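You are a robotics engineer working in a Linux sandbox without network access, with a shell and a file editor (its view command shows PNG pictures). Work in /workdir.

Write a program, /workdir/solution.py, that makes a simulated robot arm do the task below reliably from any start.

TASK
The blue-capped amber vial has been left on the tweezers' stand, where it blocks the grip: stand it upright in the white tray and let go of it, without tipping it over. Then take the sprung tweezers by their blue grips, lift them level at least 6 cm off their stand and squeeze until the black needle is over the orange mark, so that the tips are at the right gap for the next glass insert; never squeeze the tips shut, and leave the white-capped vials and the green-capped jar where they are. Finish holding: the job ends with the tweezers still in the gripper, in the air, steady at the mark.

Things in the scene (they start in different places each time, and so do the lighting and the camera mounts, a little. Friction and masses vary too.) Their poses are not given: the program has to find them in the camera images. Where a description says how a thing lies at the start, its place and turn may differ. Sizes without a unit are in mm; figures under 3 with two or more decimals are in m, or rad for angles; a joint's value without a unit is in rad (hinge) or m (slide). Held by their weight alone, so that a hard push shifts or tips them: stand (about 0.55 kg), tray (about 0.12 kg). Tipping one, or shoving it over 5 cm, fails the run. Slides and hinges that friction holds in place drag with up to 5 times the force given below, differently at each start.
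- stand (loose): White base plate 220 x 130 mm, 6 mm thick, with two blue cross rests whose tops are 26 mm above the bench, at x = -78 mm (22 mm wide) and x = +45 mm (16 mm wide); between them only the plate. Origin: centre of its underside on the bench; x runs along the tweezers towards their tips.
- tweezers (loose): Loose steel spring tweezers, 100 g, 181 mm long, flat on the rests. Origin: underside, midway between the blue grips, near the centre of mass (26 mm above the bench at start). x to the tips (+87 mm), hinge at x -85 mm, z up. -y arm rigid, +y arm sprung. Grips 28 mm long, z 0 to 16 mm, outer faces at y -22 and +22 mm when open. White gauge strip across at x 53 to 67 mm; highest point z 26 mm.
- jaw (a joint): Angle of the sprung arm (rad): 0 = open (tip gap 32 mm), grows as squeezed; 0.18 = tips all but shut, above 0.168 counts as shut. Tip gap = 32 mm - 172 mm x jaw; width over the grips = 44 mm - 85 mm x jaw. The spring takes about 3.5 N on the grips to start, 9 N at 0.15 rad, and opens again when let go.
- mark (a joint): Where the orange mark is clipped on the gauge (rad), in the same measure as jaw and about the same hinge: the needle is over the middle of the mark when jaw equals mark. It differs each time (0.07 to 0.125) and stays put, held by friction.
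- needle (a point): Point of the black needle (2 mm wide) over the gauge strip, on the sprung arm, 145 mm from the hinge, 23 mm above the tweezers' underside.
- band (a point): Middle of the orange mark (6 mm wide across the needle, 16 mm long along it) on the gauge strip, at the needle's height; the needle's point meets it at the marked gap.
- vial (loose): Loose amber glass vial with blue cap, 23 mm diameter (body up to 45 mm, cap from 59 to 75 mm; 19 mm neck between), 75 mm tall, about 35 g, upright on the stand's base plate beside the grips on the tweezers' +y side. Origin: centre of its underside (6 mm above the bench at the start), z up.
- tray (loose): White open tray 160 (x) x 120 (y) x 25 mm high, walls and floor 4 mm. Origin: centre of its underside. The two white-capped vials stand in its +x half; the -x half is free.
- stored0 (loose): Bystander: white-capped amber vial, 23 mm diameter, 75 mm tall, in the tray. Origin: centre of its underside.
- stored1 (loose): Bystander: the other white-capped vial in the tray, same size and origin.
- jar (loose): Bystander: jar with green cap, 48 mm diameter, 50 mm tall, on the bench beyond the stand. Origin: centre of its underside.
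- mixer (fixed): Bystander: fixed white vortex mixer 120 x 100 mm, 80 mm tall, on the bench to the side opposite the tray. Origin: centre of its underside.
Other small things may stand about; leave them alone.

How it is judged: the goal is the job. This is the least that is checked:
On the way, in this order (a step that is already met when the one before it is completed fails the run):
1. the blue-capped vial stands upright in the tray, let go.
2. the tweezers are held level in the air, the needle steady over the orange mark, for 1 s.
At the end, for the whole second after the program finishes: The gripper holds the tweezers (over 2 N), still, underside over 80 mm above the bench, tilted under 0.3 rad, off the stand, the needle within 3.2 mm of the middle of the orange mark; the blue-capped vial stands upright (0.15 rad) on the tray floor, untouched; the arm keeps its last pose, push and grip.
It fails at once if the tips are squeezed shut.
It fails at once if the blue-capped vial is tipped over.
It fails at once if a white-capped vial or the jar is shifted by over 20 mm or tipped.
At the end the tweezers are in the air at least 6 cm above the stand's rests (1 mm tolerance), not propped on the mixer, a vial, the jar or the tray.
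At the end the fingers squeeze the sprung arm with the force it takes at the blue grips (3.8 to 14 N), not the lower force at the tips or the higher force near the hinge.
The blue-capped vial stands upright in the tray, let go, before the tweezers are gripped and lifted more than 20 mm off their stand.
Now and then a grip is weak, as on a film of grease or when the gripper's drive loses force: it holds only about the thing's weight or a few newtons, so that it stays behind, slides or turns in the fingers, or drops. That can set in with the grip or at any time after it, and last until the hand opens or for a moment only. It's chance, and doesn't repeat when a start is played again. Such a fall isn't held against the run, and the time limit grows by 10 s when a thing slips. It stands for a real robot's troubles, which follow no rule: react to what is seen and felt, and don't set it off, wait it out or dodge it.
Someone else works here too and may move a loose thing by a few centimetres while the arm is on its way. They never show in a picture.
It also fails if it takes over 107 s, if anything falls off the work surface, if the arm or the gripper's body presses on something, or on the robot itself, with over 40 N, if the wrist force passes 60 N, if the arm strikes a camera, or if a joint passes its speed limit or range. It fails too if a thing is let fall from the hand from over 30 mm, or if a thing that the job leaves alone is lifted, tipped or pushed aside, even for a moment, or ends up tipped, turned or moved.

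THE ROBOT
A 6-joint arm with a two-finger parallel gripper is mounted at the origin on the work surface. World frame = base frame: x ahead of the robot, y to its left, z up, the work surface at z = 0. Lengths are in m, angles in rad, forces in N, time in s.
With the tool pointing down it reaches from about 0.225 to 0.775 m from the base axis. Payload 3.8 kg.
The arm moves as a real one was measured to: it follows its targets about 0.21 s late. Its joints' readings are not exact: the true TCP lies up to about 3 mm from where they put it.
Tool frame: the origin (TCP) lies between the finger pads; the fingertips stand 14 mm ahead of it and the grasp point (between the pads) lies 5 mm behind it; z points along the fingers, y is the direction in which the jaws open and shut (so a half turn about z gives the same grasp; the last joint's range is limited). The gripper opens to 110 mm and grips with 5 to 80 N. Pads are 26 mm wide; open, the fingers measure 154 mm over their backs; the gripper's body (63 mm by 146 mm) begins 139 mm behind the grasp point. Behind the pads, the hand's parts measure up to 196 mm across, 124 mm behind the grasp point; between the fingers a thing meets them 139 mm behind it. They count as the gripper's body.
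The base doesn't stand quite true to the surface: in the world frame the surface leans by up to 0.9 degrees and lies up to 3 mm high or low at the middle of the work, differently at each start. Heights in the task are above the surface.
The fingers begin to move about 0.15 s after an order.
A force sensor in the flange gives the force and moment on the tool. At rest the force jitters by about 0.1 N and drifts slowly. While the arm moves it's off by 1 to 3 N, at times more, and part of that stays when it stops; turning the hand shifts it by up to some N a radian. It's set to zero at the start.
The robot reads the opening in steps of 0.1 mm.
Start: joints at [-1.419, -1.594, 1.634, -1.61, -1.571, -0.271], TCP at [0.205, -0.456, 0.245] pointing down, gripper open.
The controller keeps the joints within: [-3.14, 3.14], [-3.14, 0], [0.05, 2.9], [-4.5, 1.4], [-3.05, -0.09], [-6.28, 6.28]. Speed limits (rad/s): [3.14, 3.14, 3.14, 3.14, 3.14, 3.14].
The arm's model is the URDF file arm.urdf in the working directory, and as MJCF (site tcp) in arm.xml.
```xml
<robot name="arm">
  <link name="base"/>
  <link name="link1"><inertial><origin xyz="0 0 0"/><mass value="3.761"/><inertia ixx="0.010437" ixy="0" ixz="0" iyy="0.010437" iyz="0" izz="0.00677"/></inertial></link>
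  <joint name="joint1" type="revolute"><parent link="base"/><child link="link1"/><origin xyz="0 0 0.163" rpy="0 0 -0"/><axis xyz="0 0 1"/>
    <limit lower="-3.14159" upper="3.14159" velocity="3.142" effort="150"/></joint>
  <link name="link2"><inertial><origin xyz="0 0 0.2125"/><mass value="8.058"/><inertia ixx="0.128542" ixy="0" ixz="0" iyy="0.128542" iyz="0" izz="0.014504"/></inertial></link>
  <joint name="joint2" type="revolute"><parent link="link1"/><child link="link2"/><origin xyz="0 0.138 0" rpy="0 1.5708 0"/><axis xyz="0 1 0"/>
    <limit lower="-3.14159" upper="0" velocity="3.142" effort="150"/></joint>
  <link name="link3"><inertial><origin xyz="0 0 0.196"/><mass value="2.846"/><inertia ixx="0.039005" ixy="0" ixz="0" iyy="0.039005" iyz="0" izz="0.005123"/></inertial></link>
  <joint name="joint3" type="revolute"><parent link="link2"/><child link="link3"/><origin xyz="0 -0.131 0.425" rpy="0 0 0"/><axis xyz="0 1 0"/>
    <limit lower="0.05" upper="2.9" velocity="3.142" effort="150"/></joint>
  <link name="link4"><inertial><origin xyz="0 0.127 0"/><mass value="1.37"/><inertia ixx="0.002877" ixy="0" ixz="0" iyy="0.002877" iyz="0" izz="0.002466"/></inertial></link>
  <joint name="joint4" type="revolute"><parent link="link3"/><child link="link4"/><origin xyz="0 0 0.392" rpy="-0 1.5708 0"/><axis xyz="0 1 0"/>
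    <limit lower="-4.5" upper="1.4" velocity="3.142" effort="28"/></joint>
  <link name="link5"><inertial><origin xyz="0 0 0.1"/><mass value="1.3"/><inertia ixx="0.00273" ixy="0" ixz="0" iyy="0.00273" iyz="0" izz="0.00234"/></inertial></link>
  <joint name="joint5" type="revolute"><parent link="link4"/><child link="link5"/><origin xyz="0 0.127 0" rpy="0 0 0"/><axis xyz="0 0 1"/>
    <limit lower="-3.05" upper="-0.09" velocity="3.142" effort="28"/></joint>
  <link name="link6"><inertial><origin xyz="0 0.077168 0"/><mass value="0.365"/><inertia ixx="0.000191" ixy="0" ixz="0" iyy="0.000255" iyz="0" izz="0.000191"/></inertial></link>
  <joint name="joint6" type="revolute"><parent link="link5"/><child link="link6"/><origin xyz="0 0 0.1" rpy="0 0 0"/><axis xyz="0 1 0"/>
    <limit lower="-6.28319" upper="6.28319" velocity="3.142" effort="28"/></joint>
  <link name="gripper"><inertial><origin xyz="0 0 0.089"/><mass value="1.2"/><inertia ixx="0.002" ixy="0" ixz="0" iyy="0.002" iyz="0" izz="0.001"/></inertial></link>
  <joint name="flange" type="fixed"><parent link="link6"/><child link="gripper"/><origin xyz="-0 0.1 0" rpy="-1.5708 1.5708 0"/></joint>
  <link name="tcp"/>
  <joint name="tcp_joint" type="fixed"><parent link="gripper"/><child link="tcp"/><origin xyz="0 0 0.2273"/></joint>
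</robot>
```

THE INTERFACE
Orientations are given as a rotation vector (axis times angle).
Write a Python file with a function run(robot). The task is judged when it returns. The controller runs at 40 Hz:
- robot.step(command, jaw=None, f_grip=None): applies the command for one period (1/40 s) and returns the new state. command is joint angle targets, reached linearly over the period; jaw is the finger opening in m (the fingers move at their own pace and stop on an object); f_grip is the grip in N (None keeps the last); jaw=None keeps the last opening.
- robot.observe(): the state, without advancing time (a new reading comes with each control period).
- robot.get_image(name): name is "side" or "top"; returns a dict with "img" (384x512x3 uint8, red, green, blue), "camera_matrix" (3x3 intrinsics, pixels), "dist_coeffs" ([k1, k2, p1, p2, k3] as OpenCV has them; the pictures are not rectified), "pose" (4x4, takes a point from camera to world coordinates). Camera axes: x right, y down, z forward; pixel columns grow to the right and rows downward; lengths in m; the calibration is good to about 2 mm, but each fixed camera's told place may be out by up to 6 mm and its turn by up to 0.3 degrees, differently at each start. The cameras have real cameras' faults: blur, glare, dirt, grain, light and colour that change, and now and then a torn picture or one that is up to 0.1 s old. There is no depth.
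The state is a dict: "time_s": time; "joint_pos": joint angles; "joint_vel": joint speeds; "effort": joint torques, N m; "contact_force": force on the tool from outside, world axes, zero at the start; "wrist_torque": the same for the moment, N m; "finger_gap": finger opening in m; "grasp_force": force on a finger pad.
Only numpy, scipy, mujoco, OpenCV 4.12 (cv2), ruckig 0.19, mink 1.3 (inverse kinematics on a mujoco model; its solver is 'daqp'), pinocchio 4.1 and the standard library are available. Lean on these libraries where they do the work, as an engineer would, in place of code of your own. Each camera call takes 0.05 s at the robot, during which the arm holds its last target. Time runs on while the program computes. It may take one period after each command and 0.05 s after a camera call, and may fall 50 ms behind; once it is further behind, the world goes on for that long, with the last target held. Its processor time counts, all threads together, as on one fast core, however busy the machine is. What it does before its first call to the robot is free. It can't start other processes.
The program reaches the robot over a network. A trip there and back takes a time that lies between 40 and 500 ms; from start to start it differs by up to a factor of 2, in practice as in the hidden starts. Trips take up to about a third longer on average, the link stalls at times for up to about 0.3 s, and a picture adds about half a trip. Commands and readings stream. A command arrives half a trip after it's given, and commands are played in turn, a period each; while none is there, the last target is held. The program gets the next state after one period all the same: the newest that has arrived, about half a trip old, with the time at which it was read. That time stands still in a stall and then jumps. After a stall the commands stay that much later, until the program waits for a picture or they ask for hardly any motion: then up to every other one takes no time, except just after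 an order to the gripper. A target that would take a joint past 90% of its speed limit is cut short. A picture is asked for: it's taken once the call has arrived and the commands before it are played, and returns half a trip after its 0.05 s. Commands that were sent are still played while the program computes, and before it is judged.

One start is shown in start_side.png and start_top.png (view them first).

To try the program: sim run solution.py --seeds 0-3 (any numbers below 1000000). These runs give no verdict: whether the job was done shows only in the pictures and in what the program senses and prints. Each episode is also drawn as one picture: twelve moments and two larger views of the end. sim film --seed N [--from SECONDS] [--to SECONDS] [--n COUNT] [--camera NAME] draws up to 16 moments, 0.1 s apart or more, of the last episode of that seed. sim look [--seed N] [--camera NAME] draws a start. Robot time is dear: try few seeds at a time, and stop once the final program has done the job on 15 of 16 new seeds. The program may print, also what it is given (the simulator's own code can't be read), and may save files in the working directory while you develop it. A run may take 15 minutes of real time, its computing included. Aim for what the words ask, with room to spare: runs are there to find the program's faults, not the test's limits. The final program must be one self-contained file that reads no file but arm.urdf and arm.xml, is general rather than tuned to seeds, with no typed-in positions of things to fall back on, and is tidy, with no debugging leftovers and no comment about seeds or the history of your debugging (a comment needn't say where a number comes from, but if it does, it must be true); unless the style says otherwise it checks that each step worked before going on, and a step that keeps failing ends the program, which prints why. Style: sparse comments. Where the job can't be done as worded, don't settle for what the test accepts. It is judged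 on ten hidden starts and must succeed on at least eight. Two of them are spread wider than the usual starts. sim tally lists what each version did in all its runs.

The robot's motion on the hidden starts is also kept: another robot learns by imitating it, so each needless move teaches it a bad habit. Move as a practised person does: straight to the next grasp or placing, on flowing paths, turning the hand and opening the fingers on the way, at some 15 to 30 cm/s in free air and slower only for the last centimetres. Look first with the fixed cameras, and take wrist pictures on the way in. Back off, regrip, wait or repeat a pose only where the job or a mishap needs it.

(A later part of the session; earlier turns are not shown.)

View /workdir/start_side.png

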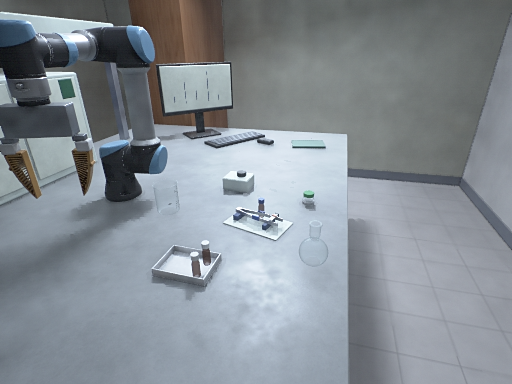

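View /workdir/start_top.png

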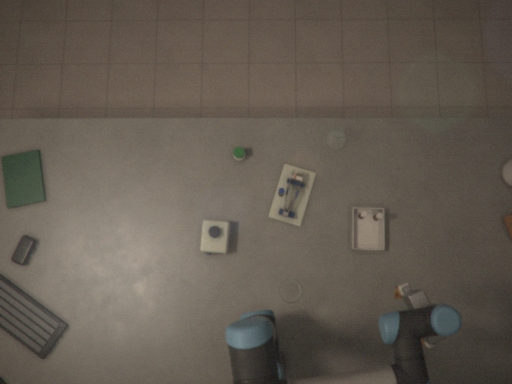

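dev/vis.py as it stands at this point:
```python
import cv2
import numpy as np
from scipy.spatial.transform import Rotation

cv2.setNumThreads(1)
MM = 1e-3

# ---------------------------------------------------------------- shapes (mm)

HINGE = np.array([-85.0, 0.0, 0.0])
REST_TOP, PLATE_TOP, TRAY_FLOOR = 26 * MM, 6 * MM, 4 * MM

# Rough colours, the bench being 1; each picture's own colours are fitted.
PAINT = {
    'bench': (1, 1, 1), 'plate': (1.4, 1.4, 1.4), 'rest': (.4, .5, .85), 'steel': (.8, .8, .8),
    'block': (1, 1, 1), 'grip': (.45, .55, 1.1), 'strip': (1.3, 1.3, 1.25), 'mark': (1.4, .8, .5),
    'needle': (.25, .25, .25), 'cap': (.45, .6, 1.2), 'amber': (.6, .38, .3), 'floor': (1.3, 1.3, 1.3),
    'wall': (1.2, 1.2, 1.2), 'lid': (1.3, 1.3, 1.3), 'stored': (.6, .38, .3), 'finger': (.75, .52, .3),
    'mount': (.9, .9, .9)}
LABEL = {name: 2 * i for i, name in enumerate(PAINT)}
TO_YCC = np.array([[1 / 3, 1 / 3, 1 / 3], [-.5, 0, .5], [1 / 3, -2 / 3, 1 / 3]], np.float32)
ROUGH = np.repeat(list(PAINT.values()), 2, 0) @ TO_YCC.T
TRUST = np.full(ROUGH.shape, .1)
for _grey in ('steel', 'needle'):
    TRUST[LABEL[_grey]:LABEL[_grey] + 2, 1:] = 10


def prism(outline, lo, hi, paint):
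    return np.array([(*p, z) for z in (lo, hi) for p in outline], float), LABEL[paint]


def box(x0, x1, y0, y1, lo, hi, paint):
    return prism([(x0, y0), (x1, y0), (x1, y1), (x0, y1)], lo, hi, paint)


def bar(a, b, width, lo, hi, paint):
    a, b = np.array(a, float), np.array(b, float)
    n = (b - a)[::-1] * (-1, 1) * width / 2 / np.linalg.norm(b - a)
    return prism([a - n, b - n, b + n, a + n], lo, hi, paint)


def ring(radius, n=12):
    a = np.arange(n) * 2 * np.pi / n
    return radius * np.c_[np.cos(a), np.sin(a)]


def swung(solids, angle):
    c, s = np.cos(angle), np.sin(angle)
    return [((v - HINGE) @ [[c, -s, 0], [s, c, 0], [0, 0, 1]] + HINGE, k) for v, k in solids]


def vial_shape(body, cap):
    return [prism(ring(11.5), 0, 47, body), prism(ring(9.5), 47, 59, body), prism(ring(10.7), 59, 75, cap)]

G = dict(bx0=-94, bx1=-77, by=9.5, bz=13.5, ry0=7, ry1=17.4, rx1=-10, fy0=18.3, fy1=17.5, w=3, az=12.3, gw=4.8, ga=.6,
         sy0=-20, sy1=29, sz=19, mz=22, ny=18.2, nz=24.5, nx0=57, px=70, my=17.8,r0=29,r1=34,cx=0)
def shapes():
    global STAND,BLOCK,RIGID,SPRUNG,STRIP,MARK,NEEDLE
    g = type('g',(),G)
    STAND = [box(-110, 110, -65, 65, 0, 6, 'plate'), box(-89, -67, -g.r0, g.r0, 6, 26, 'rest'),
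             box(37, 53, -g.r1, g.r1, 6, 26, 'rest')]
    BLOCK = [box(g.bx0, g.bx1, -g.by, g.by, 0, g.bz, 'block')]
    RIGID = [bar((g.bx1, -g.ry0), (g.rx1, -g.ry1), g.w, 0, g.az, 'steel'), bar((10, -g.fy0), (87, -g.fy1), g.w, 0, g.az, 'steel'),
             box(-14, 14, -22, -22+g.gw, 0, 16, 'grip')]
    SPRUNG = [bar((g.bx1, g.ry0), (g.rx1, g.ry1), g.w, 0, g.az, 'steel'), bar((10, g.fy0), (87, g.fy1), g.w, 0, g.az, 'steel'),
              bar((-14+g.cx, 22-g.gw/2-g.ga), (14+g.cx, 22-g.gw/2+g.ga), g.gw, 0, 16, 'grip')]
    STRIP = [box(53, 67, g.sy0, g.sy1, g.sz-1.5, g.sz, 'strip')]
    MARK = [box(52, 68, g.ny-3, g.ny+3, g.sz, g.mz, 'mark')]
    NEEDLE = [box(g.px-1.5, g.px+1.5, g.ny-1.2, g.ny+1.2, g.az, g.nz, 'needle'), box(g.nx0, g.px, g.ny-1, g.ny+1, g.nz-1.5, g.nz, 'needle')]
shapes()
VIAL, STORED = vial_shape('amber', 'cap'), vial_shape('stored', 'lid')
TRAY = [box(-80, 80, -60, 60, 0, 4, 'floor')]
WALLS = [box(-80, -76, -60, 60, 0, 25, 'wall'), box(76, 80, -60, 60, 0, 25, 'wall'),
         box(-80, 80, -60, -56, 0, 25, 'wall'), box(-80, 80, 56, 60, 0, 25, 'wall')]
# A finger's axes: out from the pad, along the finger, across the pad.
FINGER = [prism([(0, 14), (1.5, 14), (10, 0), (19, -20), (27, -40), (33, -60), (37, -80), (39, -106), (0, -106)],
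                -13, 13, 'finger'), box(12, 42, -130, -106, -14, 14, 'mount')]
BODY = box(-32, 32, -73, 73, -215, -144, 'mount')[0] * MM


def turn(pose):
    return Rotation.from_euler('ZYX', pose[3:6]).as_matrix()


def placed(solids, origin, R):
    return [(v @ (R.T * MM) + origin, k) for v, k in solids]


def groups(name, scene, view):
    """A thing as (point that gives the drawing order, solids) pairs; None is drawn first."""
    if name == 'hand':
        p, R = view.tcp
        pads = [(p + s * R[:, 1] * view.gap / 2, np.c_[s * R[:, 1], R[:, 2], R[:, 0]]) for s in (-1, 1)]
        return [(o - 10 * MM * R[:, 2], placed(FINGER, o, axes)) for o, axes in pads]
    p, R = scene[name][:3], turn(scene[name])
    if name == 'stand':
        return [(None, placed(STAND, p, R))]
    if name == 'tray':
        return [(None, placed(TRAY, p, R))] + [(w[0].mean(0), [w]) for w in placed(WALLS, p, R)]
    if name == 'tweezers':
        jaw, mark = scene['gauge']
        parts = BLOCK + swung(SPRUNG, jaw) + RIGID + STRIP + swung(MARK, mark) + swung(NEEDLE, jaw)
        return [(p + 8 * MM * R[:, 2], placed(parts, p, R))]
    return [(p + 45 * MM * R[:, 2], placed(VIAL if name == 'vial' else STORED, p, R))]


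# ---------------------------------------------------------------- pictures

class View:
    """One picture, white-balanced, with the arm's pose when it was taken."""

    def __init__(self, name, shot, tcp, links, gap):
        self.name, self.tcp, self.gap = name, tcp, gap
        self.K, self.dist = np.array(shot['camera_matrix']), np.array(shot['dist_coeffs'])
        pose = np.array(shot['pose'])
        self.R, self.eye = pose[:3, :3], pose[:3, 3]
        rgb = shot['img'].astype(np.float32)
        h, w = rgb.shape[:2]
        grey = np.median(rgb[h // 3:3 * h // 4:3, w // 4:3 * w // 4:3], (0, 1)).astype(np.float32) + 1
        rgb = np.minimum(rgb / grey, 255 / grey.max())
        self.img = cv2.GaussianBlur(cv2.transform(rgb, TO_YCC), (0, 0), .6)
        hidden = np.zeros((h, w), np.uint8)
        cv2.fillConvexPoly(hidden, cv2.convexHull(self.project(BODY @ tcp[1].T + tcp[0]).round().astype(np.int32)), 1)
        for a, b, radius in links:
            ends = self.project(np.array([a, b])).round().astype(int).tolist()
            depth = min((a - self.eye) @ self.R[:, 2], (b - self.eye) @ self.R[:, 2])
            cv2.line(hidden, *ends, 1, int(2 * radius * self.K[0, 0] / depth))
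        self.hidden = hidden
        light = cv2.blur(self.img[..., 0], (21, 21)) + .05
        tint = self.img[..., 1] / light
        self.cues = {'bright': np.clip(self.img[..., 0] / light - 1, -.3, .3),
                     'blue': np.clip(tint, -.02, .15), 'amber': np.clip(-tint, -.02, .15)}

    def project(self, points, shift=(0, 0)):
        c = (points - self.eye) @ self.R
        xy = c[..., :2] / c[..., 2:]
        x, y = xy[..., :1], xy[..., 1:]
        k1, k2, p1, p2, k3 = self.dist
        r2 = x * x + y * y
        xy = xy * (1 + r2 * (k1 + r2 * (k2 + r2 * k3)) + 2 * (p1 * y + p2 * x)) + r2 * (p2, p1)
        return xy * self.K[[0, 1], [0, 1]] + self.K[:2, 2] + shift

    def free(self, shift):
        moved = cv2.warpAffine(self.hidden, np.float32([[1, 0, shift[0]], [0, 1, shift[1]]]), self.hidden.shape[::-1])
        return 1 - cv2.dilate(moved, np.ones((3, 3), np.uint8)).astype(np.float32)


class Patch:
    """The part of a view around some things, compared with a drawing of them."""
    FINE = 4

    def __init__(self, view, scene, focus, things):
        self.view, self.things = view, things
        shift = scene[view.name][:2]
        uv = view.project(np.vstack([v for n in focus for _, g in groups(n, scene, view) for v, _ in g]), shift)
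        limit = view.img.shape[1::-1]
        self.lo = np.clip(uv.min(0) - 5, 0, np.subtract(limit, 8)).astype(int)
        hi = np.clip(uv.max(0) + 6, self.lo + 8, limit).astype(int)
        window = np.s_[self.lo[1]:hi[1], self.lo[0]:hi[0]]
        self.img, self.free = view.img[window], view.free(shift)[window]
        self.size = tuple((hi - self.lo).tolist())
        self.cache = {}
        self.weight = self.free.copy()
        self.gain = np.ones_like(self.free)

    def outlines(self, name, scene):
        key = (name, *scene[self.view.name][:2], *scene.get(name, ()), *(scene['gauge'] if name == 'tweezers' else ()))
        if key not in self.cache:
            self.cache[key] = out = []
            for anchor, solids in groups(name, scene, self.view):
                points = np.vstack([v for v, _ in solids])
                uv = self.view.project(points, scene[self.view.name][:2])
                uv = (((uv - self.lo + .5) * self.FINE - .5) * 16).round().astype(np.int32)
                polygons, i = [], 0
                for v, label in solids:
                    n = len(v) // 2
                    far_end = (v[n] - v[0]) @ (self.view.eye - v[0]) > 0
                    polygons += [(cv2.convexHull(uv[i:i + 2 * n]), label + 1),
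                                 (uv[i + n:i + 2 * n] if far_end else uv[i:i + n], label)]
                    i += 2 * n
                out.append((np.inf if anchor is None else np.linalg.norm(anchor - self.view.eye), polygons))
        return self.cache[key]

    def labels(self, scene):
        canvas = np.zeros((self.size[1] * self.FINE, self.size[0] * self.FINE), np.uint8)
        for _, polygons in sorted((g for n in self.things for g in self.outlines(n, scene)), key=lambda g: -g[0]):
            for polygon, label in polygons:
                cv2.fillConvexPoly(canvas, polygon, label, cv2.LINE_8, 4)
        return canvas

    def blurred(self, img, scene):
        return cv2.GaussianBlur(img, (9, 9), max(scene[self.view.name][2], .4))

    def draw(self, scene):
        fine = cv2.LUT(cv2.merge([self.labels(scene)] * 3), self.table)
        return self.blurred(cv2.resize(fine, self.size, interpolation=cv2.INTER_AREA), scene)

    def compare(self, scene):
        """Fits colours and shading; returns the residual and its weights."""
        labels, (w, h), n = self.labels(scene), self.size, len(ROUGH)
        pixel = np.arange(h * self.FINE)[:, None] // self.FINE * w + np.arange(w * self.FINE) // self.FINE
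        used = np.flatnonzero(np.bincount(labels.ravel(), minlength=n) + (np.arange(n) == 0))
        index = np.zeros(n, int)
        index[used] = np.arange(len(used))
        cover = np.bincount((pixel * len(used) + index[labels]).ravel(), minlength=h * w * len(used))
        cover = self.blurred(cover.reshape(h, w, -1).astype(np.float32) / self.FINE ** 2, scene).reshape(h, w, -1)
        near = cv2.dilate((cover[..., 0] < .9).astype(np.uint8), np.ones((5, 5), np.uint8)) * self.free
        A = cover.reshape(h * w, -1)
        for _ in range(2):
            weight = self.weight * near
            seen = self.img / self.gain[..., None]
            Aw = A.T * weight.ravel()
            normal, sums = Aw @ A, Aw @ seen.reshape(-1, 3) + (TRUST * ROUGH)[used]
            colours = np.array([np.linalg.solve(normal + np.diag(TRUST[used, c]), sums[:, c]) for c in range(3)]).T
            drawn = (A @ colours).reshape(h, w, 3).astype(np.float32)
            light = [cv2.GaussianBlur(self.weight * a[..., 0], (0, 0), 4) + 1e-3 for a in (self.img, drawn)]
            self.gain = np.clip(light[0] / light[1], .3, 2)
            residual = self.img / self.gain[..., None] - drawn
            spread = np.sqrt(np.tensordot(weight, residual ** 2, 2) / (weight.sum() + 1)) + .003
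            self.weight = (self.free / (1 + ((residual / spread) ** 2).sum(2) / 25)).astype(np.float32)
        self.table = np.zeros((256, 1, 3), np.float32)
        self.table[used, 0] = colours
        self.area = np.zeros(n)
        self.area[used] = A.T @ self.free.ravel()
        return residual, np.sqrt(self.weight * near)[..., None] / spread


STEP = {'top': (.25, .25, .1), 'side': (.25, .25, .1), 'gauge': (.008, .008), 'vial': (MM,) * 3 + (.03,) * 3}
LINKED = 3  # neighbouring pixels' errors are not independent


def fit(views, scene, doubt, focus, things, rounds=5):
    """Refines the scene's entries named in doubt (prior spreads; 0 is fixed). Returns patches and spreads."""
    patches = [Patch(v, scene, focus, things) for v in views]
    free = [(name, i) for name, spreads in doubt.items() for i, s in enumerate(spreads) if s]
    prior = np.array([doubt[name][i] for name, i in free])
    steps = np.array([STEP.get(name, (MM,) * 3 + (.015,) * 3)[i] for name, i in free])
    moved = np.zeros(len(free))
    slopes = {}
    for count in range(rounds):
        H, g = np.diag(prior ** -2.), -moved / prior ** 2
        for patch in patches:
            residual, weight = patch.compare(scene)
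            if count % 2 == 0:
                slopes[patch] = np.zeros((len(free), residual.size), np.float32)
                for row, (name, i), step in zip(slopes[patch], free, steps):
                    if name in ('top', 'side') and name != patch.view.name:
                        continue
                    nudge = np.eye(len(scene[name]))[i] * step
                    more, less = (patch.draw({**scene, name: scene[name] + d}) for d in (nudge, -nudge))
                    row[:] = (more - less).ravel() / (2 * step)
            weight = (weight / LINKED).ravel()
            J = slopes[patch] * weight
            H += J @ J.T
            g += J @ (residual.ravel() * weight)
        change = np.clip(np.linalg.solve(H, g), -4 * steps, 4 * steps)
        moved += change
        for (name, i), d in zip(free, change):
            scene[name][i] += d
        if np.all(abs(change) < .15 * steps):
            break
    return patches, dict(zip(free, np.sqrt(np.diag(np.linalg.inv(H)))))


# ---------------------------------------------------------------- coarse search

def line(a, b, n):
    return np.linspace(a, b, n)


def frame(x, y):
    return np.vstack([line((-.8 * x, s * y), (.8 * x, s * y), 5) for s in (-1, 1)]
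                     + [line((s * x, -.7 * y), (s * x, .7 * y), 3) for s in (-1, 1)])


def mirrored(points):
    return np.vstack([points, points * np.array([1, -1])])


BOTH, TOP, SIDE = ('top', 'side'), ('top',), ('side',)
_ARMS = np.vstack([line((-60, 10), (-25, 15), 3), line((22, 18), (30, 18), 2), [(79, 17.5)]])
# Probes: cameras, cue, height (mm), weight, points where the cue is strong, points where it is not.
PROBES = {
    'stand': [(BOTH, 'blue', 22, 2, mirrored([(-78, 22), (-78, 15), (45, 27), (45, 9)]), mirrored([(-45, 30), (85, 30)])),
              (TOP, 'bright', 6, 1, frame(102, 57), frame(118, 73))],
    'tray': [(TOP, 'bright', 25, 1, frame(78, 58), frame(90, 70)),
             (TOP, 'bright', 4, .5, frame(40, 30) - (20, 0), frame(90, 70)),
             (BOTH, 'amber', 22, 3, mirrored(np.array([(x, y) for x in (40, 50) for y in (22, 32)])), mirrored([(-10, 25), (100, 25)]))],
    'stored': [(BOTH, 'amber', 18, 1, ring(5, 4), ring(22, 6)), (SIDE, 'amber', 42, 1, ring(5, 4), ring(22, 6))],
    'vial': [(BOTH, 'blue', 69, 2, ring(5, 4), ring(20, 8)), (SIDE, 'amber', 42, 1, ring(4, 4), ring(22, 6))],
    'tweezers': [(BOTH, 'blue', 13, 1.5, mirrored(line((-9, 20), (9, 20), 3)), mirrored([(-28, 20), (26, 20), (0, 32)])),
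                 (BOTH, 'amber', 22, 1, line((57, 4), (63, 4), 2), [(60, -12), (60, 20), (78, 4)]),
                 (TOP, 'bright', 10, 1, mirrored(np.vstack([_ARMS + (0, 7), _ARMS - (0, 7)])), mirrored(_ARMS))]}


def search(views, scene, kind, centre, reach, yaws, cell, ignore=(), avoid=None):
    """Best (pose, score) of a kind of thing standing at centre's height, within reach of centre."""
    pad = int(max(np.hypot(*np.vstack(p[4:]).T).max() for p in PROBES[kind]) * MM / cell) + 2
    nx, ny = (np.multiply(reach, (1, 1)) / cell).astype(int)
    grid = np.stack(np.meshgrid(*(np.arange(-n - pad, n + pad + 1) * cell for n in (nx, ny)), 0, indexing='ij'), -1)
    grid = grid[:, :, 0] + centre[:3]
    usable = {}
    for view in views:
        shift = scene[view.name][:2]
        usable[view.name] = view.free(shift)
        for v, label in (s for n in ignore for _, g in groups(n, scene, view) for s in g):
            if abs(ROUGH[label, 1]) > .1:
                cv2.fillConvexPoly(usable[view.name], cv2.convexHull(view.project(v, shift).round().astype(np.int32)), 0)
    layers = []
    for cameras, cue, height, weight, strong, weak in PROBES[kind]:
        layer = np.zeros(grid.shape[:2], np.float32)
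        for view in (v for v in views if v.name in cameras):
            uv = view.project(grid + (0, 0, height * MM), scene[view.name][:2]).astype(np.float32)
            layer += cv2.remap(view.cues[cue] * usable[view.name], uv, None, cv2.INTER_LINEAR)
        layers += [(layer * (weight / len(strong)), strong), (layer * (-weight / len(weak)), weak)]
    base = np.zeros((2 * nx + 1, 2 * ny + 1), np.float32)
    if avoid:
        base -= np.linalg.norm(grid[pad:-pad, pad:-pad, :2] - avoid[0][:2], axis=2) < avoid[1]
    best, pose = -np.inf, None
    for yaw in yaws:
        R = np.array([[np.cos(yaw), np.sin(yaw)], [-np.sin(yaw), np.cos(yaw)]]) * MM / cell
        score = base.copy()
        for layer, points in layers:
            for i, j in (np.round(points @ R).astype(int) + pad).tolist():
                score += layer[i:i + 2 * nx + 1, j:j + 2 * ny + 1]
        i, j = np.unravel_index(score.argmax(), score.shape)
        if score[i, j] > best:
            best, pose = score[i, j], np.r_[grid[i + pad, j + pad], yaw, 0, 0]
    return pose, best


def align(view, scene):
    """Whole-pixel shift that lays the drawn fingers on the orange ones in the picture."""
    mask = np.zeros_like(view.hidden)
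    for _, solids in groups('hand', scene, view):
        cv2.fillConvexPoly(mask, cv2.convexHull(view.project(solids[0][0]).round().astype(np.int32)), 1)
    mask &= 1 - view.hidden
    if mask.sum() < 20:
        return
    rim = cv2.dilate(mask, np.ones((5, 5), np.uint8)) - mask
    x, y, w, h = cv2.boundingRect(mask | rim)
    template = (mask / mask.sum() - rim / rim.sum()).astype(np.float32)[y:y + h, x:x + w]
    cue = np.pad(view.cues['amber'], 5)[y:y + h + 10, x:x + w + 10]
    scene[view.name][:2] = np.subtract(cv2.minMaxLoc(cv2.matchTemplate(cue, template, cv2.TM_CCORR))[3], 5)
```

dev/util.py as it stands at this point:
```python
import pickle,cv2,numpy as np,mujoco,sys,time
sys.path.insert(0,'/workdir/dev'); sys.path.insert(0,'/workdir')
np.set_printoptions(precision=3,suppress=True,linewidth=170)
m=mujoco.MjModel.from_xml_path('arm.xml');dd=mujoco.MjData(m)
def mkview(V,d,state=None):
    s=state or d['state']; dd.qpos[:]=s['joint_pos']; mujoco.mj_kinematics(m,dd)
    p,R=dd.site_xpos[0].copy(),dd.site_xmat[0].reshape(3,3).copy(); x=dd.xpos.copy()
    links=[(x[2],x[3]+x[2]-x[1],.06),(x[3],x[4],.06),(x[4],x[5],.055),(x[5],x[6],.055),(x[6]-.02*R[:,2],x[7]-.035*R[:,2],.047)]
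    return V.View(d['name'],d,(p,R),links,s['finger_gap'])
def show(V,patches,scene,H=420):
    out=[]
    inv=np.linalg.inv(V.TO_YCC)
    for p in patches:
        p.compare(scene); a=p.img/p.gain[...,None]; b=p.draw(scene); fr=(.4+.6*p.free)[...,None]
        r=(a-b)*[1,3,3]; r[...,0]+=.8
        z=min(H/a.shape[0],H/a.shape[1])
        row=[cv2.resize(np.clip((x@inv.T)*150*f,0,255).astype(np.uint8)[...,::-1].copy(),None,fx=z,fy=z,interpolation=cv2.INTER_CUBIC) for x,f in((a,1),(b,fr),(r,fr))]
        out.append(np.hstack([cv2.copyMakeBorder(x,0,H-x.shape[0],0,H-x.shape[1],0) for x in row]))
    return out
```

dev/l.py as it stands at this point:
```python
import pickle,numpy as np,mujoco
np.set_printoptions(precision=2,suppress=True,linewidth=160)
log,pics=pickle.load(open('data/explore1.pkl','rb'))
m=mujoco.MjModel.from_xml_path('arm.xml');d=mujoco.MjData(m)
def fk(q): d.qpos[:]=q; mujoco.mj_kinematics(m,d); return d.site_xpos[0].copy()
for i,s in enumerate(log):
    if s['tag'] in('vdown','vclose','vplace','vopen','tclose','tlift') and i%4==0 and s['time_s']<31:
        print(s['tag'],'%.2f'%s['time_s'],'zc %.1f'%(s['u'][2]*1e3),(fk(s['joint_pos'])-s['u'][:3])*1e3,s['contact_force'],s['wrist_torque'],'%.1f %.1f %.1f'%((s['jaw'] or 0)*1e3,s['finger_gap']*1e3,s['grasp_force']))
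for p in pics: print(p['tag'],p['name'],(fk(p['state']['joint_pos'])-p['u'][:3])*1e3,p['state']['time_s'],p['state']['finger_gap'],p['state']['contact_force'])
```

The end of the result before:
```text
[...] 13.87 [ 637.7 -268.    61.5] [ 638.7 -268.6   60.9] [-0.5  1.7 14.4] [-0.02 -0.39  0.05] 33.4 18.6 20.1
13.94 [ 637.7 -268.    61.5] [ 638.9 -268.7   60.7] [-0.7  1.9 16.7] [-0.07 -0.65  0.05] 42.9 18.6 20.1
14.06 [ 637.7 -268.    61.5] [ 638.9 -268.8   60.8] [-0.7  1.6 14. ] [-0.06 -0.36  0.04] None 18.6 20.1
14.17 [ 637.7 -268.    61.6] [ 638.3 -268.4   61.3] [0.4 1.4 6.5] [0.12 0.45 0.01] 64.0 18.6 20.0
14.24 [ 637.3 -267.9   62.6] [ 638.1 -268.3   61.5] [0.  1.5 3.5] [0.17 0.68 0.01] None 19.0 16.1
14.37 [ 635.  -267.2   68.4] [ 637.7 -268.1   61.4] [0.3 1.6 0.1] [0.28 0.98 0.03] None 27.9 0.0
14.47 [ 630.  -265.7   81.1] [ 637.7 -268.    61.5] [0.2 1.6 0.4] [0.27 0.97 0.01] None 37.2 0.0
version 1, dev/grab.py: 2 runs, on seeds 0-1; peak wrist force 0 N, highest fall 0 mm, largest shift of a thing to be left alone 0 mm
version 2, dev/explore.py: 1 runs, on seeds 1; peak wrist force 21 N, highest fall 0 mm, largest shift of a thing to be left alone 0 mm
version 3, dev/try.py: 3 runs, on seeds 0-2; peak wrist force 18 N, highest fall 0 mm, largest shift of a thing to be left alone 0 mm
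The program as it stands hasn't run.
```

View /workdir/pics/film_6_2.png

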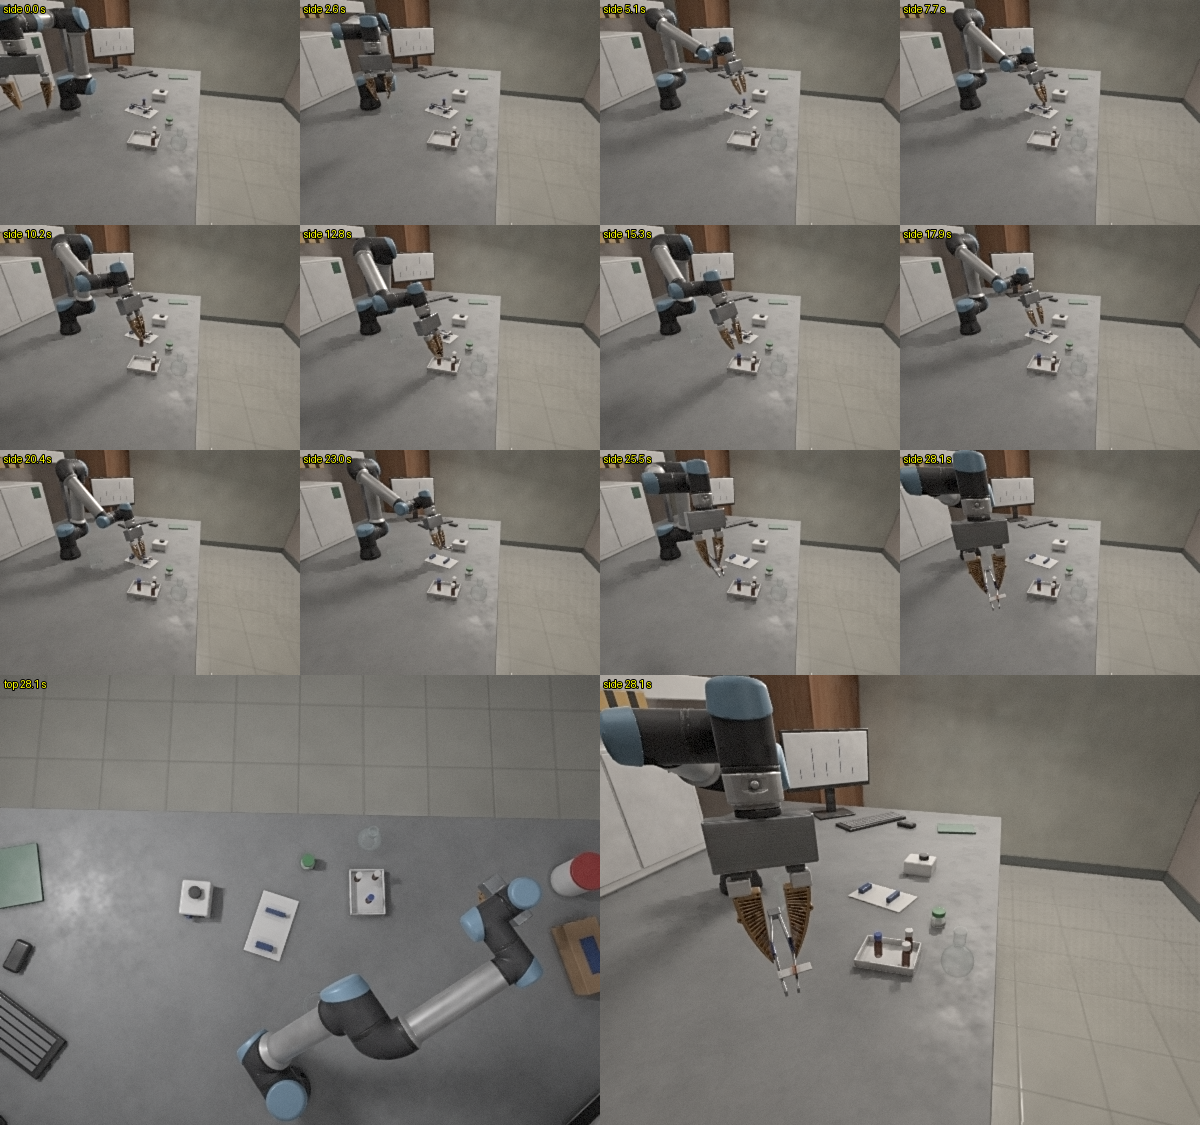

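```bash
cd /workdir; cat > dev/t3.py <<'E'
from util import *
import vis as V, glob
ims=[]
for f in sorted(glob.glob('data/run_*_a.pkl')):
  log,pics=pickle.load(open(f,'rb')); row=[]
  for d in pics[2:-1:2]:
    v=mkview(V,d); sc={'top':np.array([0,0,1.25])}; V.align(v,sc); a=sc['top'].copy()
    ps,sd=V.fit([v],sc,{'top':(2,2,0)},['hand'],['hand'],5); print(f,a,sc['top'])
    c=v.project(v.tcp[0]-.15*v.tcp[1][:,2]); im=cv2.getRectSubPix(d['img'],(74,74),tuple(np.round(c)+.5))[...,::-1]; o=np.round(c)+.5-36.5
    im=cv2.resize(im,None,fx=6,fy=6,interpolation=cv2.INTER_CUBIC)
    for P in [s[0][0] for _,s in V.groups('hand',sc,v)]+[V.BODY@v.tcp[1].T+v.tcp[0]]:
        cv2.polylines(im,[cv2.convexHull(((v.project(P,sc['top'][:2])-o+.5)*6).astype(np.int32))],True,(0,255,0))
    row.append(im)
  ims.append(np.hstack(row))
cv2.imwrite('/tmp/a.png',np.vstack(ims))
E
python dev/t3.py
```

View /tmp/a.png

```text
data/run_8817_a.pkl [-2.    4.    1.25] [-1.999  2.349  1.25 ]
data/run_8817_a.pkl [-4.    4.    1.25] [-2.083  1.987  1.25 ]
data/run_8817_a.pkl [-4.    4.    1.25] [-3.394  2.661  1.25 ]
data/run_8817_a.pkl [-3.    4.    1.25] [-2.725  2.453  1.25 ]
data/run_cccb_a.pkl [-1.    0.    1.25] [ 0.734 -1.29   1.25 ]
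data/run_cccb_a.pkl [0.   0.   1.25] [-1.554 -0.619  1.25 ]
data/run_cccb_a.pkl [-1.    0.    1.25] [ 0.471 -1.611  1.25 ]
data/run_cccb_a.pkl [-1.   -1.    1.25] [-0.192 -1.482  1.25 ]
data/run_db2e_a.pkl [-2.    1.    1.25] [ 0.413 -0.242  1.25 ]
data/run_db2e_a.pkl [-1.    2.    1.25] [-1.606 -0.514  1.25 ]
data/run_db2e_a.pkl [-5.    0.    1.25] [-2.533  0.14   1.25 ]
data/run_db2e_a.pkl [-1.    1.    1.25] [-0.177  0.032  1.25 ]
```

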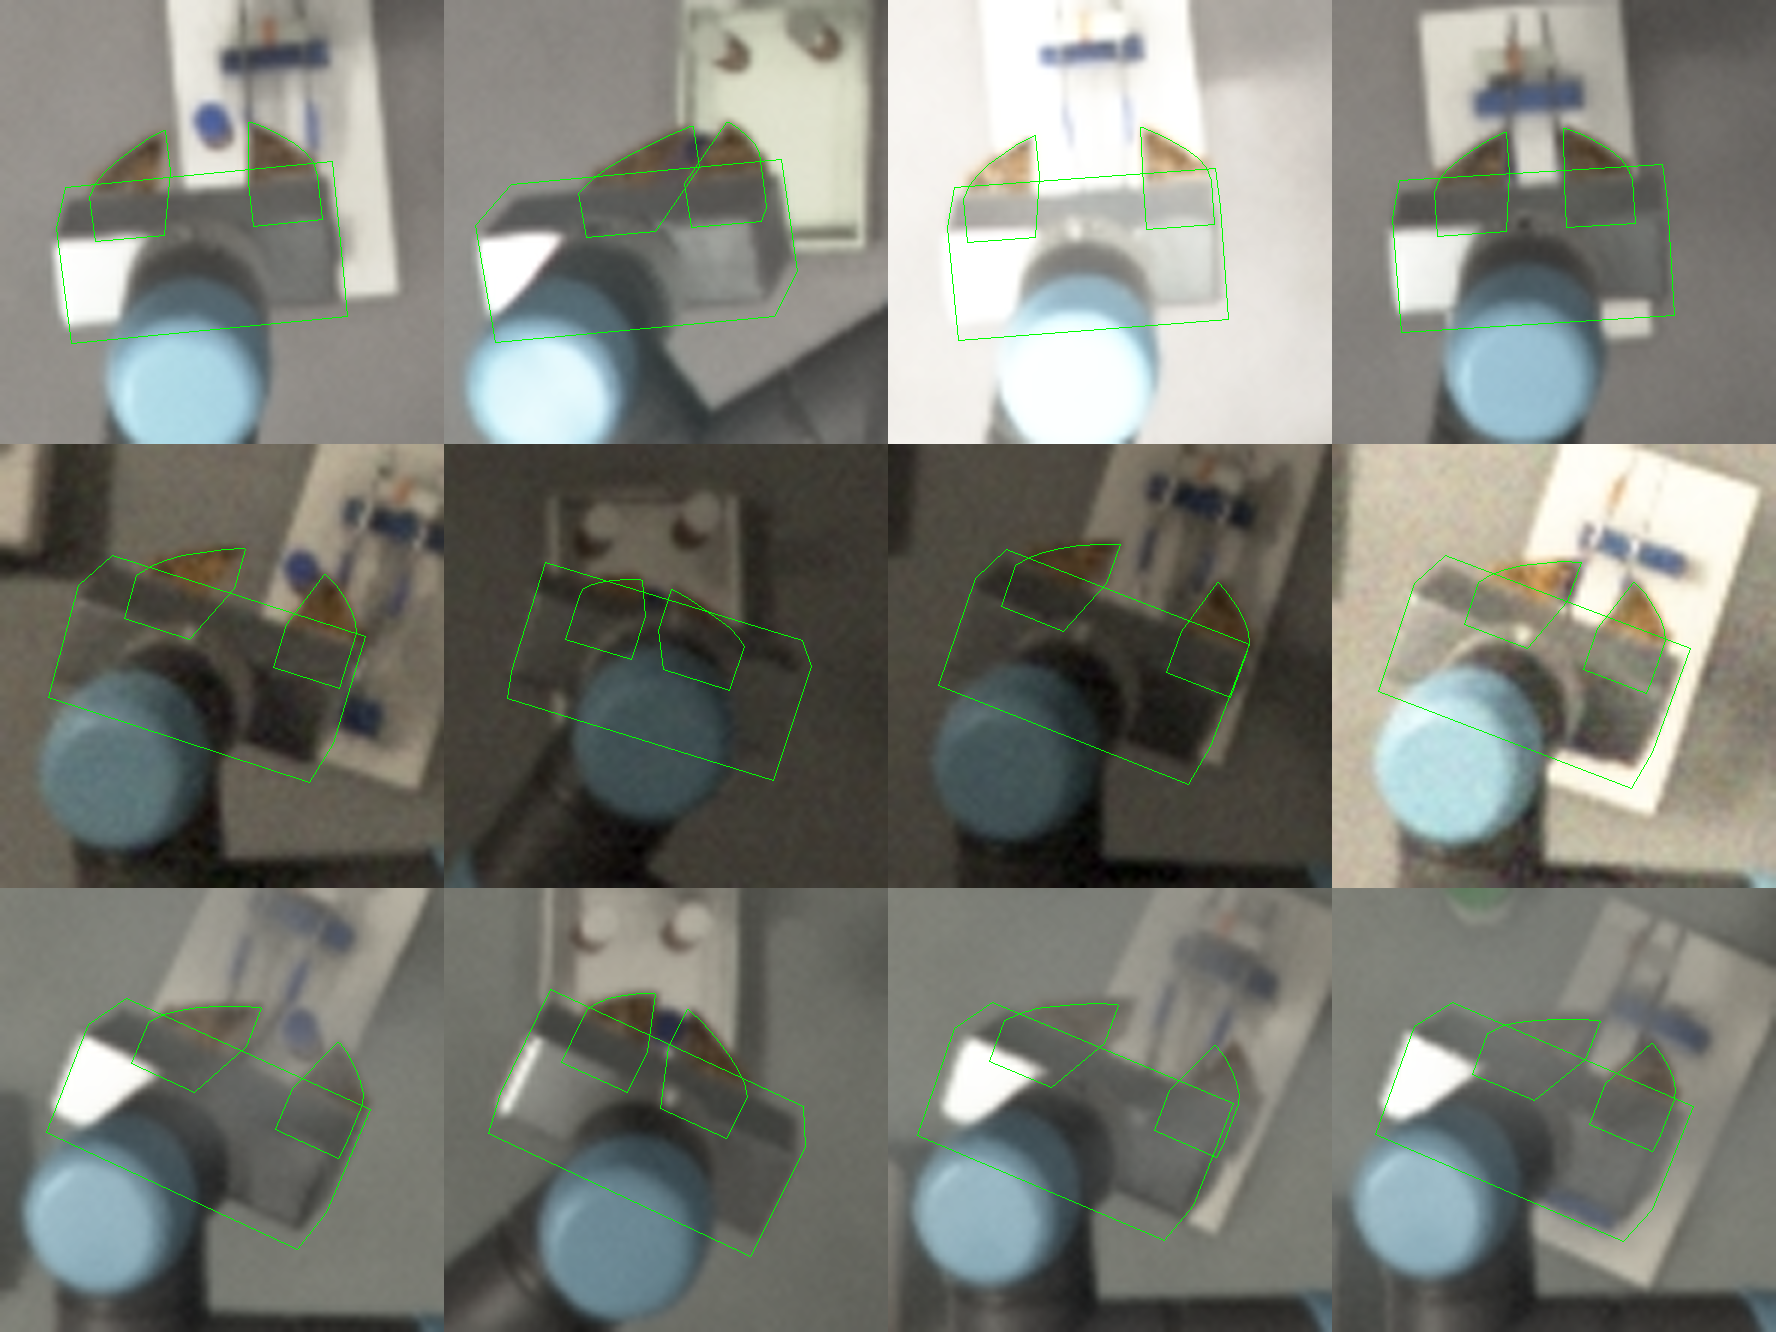

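```bash
cd /workdir; python - <<'E'
s=open('dev/vis.py').read()
s=s.replace("""'mount': (.9, .9, .9)}""","""'mount': (.9, .9, .9), 'housing': (.4, .4, .4), 'wrist': (.9, 1.25, 1.45)}""")
s=s.replace("r0=29,r1=34,cx=0)","r0=29,r1=34,cx=0,wr=38.5,wt=33,wz=56,wc=48,wl=25,ws=12,wx=0)")
s=s.replace("global STAND,","global WRIST,STAND,")
s=s.replace("""    BLOCK = [""","""    rim = ring(g.wr, 20)+(g.wx,0)
    WRIST = [prism(rim, -45, 30, 'housing'), prism(rim, g.wl, g.wc, 'wrist'), prism(rim, g.wc, g.wz, 'wrist')]
    WRIST[1][0][:20, 2] -= g.ws*rim[:, 0]/g.wr
    WRIST[2][0][20:, :2] = ring(g.wt, 20)+(g.wx,0)
    BLOCK = [""")
s=s.replace("""    p, R = scene[name][:3], turn""","""    if name == 'wrist':
        return [(view.wrist[0], placed(WRIST, *view.wrist))]
    p, R = scene[name][:3], turn""")
s=s.replace("""    def __init__(self, name, shot, tcp, links, gap):
        self.name, self.tcp, self.gap = name, tcp, gap
""","""    def __init__(self, name, shot, tcp, joints, gap):
        self.name, self.tcp, self.gap = name, tcp, gap
        x, axis = joints, tcp[1][:, 2]
        out = (x[6] - x[5]) / np.linalg.norm(x[6] - x[5])
        self.wrist = x[6].copy(), np.c_[out, np.cross(out, axis), -axis]
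        links = [(x[2], x[3] + x[2] - x[1], .06), (x[3], x[4], .06), (x[4], x[5], .055), (x[5], x[6], .055),
                 (x[6] - .02 * axis, x[7] - .035 * axis, .047)]
""")
s=s.replace("""        self.size = tuple(""","""        if 'wrist' in focus:
            self.free = np.ones_like(self.free)
        self.size = tuple(""")
s=s.replace("BODY = box(-32, 32,","BODY = box(-27, 27,")
i=s.index("def align(")
s=s[:i]+'''def align(view, scene, marker):
    """Whole-pixel shift that lays the drawn fingers or wrist cap on their colour in the picture."""
    paint, cue = (LABEL['finger'], 'amber') if marker == 'hand' else (LABEL['wrist'], 'blue')
    mask = np.zeros_like(view.hidden)
    for v, label in (s for _, g in groups(marker, scene, view) for s in g):
        if label == paint:
            cv2.fillConvexPoly(mask, cv2.convexHull(view.project(v).round().astype(np.int32)), 1)
    if not mask.any():
        return
    rim = cv2.dilate(mask, np.ones((5, 5), np.uint8)) - mask
    x, y, w, h = cv2.boundingRect(mask | rim)
    template = (mask / mask.sum() - rim / rim.sum()).astype(np.float32)[y:y + h, x:x + w]
    match = cv2.matchTemplate(np.pad(view.cues[cue], 5)[y:y + h + 10, x:x + w + 10], template, cv2.TM_CCORR)
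    scene[view.name][:2] = np.subtract(cv2.minMaxLoc(match)[3], 5)
'''
open('dev/vis.py','w').write(s)
s=open('dev/util.py').read()
s=s.replace("(p,R),links,","(p,R),x,")
open('dev/util.py','w').write(s)
E
cat > dev/cal2.py <<'E'
from util import *
import vis as V, glob
runs=[]
for f in ['data/explore1.pkl']+sorted(glob.glob('data/run_*.pkl')):
  log,pics=pickle.load(open(f,'rb')); runs.append([mkview(V,d) for d in pics if d['name']=='top' and d.get('tag')!='near0'])
def one(v):
    sc={'top':np.array([0,0,1.25])}; V.align(v,sc,'wrist'); ps,sd=V.fit([v],sc,{'top':(2,2,0)},['wrist'],['wrist'],5); return ps[0],sc
keys='wr wt wz wc wl ws'.split(); G0=dict(V.G)
for it in range(4):
    H=np.eye(len(keys))/4**2; g=np.array([(G0[k]-V.G[k])/16 for k in keys]); allp=[]
    for run in runs:
      for v in run:
        p,sc=one(v); allp.append((p,sc)); r,w=p.compare(sc); w=w.ravel()/3; J=[]
        for k in keys:
            o=[]
            for d in(1,-1):
                V.G[k]+=d;V.shapes();p.cache={};o.append(p.draw(sc));V.G[k]-=d
            J.append((o[0]-o[1]).ravel()*w/2)
        V.shapes();p.cache={}
        S=np.array([(p.draw({'top':sc['top']+d})-p.draw({'top':sc['top']-d})).ravel()*w for d in np.eye(3)[:2]*.25]); J=np.array(J); J-=(J@S.T)@np.linalg.solve(S@S.T,S)
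        H+=J@J.T;g+=J@(r.ravel()*w)
    for k,d in zip(keys,np.linalg.solve(H,g)): V.G[k]+=d
    V.shapes(); print({k:round(float(V.G[k]),1) for k in keys})
for run in runs:
    for v in run:
        p,sc=one(v); a=sc['top'].copy(); V.fit([v],sc,{'top':(2,2,0)},['hand'],['hand'],5); print(v.tcp[0],a[:2],sc['top'][:2])
    print()
ims=[show(V,[p],sc,200)[0] for p,sc in allp[::2][:12]]
cv2.imwrite('/tmp/a.png',np.vstack([np.hstack(ims[i:i+3]) for i in range(0,12,3)]))
E
export OMP_NUM_THREADS=1 OPENBLAS_NUM_THREADS=1; python dev/cal2.py
```

View /tmp/a.png

```text
{'wr': 38.2, 'wt': 32.9, 'wz': 53.9, 'wc': 47.9, 'wl': 23.1, 'ws': 14.6}
{'wr': 38.0, 'wt': 32.9, 'wz': 53.6, 'wc': 48.6, 'wl': 22.8, 'ws': 16.1}
{'wr': 37.9, 'wt': 32.8, 'wz': 53.8, 'wc': 49.0, 'wl': 23.4, 'ws': 16.9}
{'wr': 37.9, 'wt': 32.8, 'wz': 54.2, 'wc': 49.1, 'wl': 24.2, 'ws': 17.8}
[ 0.205 -0.456  0.245] [-6.956  1.936] [-6.375  2.776]
[ 0.4  -0.35  0.2 ] [-6.111  1.677] [-3.417  2.559]
[0.52  0.082 0.14 ] [-3.93   3.472] [-2.571  2.073]
[0.542 0.082 0.068] [-4.009  3.335] [-2.762  1.822]
[0.542 0.082 0.068] [-3.985  3.244] [-2.321  1.757]
[0.525 0.39  0.125] [-3.137  3.511] [-2.551  2.061]
[0.515 0.042 0.11 ] [-4.442  3.194] [-3.116  2.336]
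[0.542 0.042 0.032] [-4.222  3.07 ] [-2.496  2.201]
[0.542 0.042 0.032] [-4.226  3.062] [-2.254  2.163]
[0.542 0.042 0.125] [-4.329  3.287] [-2.827  2.322]
[0.542 0.042 0.125] [-4.371  3.32 ] [-2.788  2.307]

[ 0.205 -0.456  0.245] [-6.956  1.936] [-6.375  2.776]
[0.517 0.08  0.133] [-3.719  3.489] [-2.123  2.253]
[0.525 0.4   0.152] [-2.233  3.306] [-2.004  1.822]
[0.515 0.038 0.095] [-4.111 -3.607] [-4.407 -2.958]
[0.543 0.034 0.112] [-4.398  3.123] [-2.72   2.323]

[ 0.205 -0.456  0.245] [-2.958 -2.935] [-2.398 -1.847]
[0.533 0.125 0.129] [ 0.406 -1.771] [ 0.724 -1.452]
[ 0.644 -0.253  0.152] [-3.953 -2.01 ] [-1.894 -0.825]
[0.521 0.078 0.094] [ 0.037 -2.12 ] [ 0.523 -1.857]
[0.544 0.072 0.108] [-0.554 -1.761] [-0.143 -1.588]

[ 0.205 -0.456  0.245] [-3.752 -1.236] [-2.751 -0.288]
[0.582 0.068 0.132] [-0.24  -0.135] [ 0.69  -0.254]
[ 0.469 -0.265  0.152] [-3.321 -1.787] [-2.385 -1.172]
[0.619 0.094 0.098] [0.215 0.046] [ 0.08  -0.616]
[0.645 0.085 0.112] [-0.776 -0.152] [-0.09  -0.237]
```

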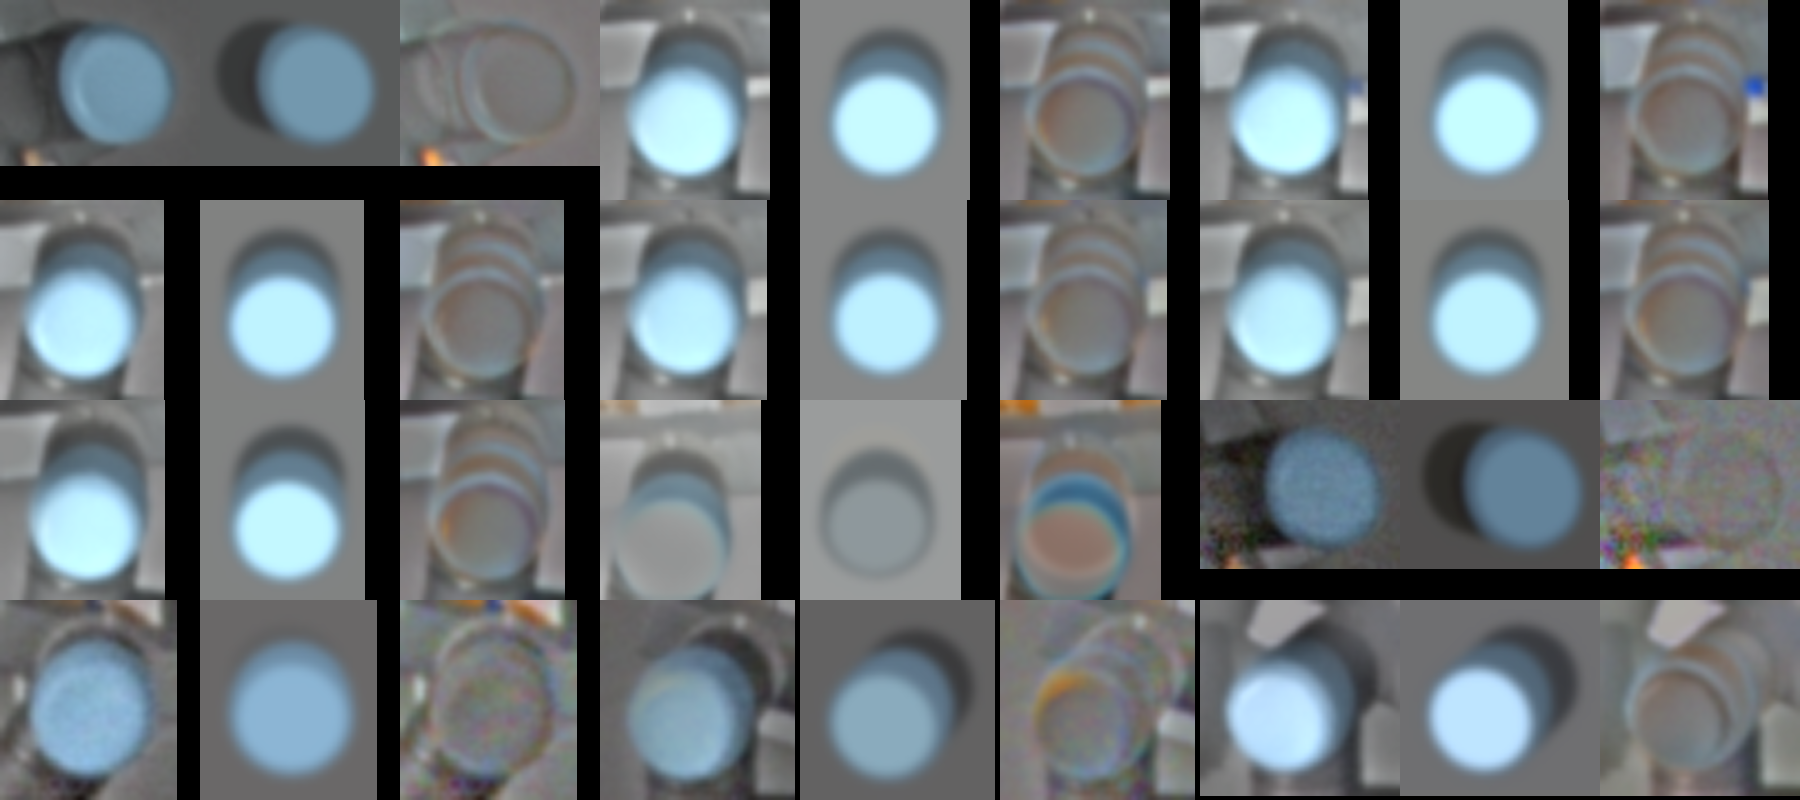

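```bash
cd /workdir; cat > dev/t4.py <<'E'
from util import *
import glob
def fk(q): dd.qpos[:]=q; mujoco.mj_kinematics(m,dd); return dd.site_xpos[0]*1e3
for f in sorted(glob.glob('data/run_*_a.pkl')):
  log,pics=pickle.load(open(f,'rb')); print(f)
  for p in pics[2:]:
    i=p['i']; s=p['state']; print(' ',p['name'],'%.2f %.2f'%(log[i-1]['time_s'],s['time_s']),fk(s['joint_pos'])-fk(log[i-1]['q']),'vel',np.abs(s['joint_vel']).max().round(3))
E
python dev/t4.py
```

```text
data/run_8817_a.pkl
  top 3.82 4.25 [-0.395 -0.694  0.275] vel 0.019
  side 3.82 4.66 [-0.007 -0.013  0.005] vel 0.001
  top 9.13 9.58 [ 0.033 -0.768 -0.079] vel 0.013
  side 9.13 9.95 [-0.026 -0.035 -0.06 ] vel 0.001
  top 14.55 15.01 [-0.013  0.454  0.222] vel 0.012
  side 14.55 15.39 [-0.001  0.011  0.007] vel 0.001
  top 19.40 19.85 [-0.091  0.01  -0.132] vel 0.001
  side 19.40 20.26 [-0.088  0.013 -0.128] vel 0.001
  side 23.43 23.86 [-0.024  0.122 -0.185] vel 0.007
data/run_cccb_a.pkl
  top 4.12 4.66 [-0.299 -0.538  0.191] vel 0.012
  side 4.12 5.25 [0.001 0.    0.003] vel 0.001
  top 10.09 10.65 [-0.318  1.192 -0.083] vel 0.02
  side 10.09 11.20 [-0.028  0.026 -0.059] vel 0.001
  top 16.35 16.79 [ 0.702 -2.301  1.274] vel 0.058
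  side 16.35 17.43 [ 0.004 -0.007  0.005] vel 0.002
  top 21.73 22.25 [-0.088  0.017 -0.132] vel 0.001
  side 21.73 22.82 [-0.084  0.011 -0.122] vel 0.001
  side 26.04 26.62 [-0.015  0.139 -0.184] vel 0.007
data/run_db2e_a.pkl
  top 3.96 4.47 [-0.347 -0.475  0.184] vel 0.012
  side 3.96 4.96 [-0.008  0.002  0.   ] vel 0.001
  top 9.58 10.09 [ 0.193  0.493 -0.055] vel 0.012
  side 9.58 10.61 [-0.022  0.028 -0.049] vel 0.001
  top 15.88 16.39 [-0.303 -0.586  0.287] vel 0.012
  side 15.88 16.88 [-0.006 -0.002 -0.002] vel 0.002
  top 21.00 21.52 [-0.091  0.018 -0.156] vel 0.002
  side 21.00 22.05 [-0.091  0.006 -0.155] vel 0.001
  side 25.32 25.82 [ 0.027  0.428 -0.234] vel 0.021
```

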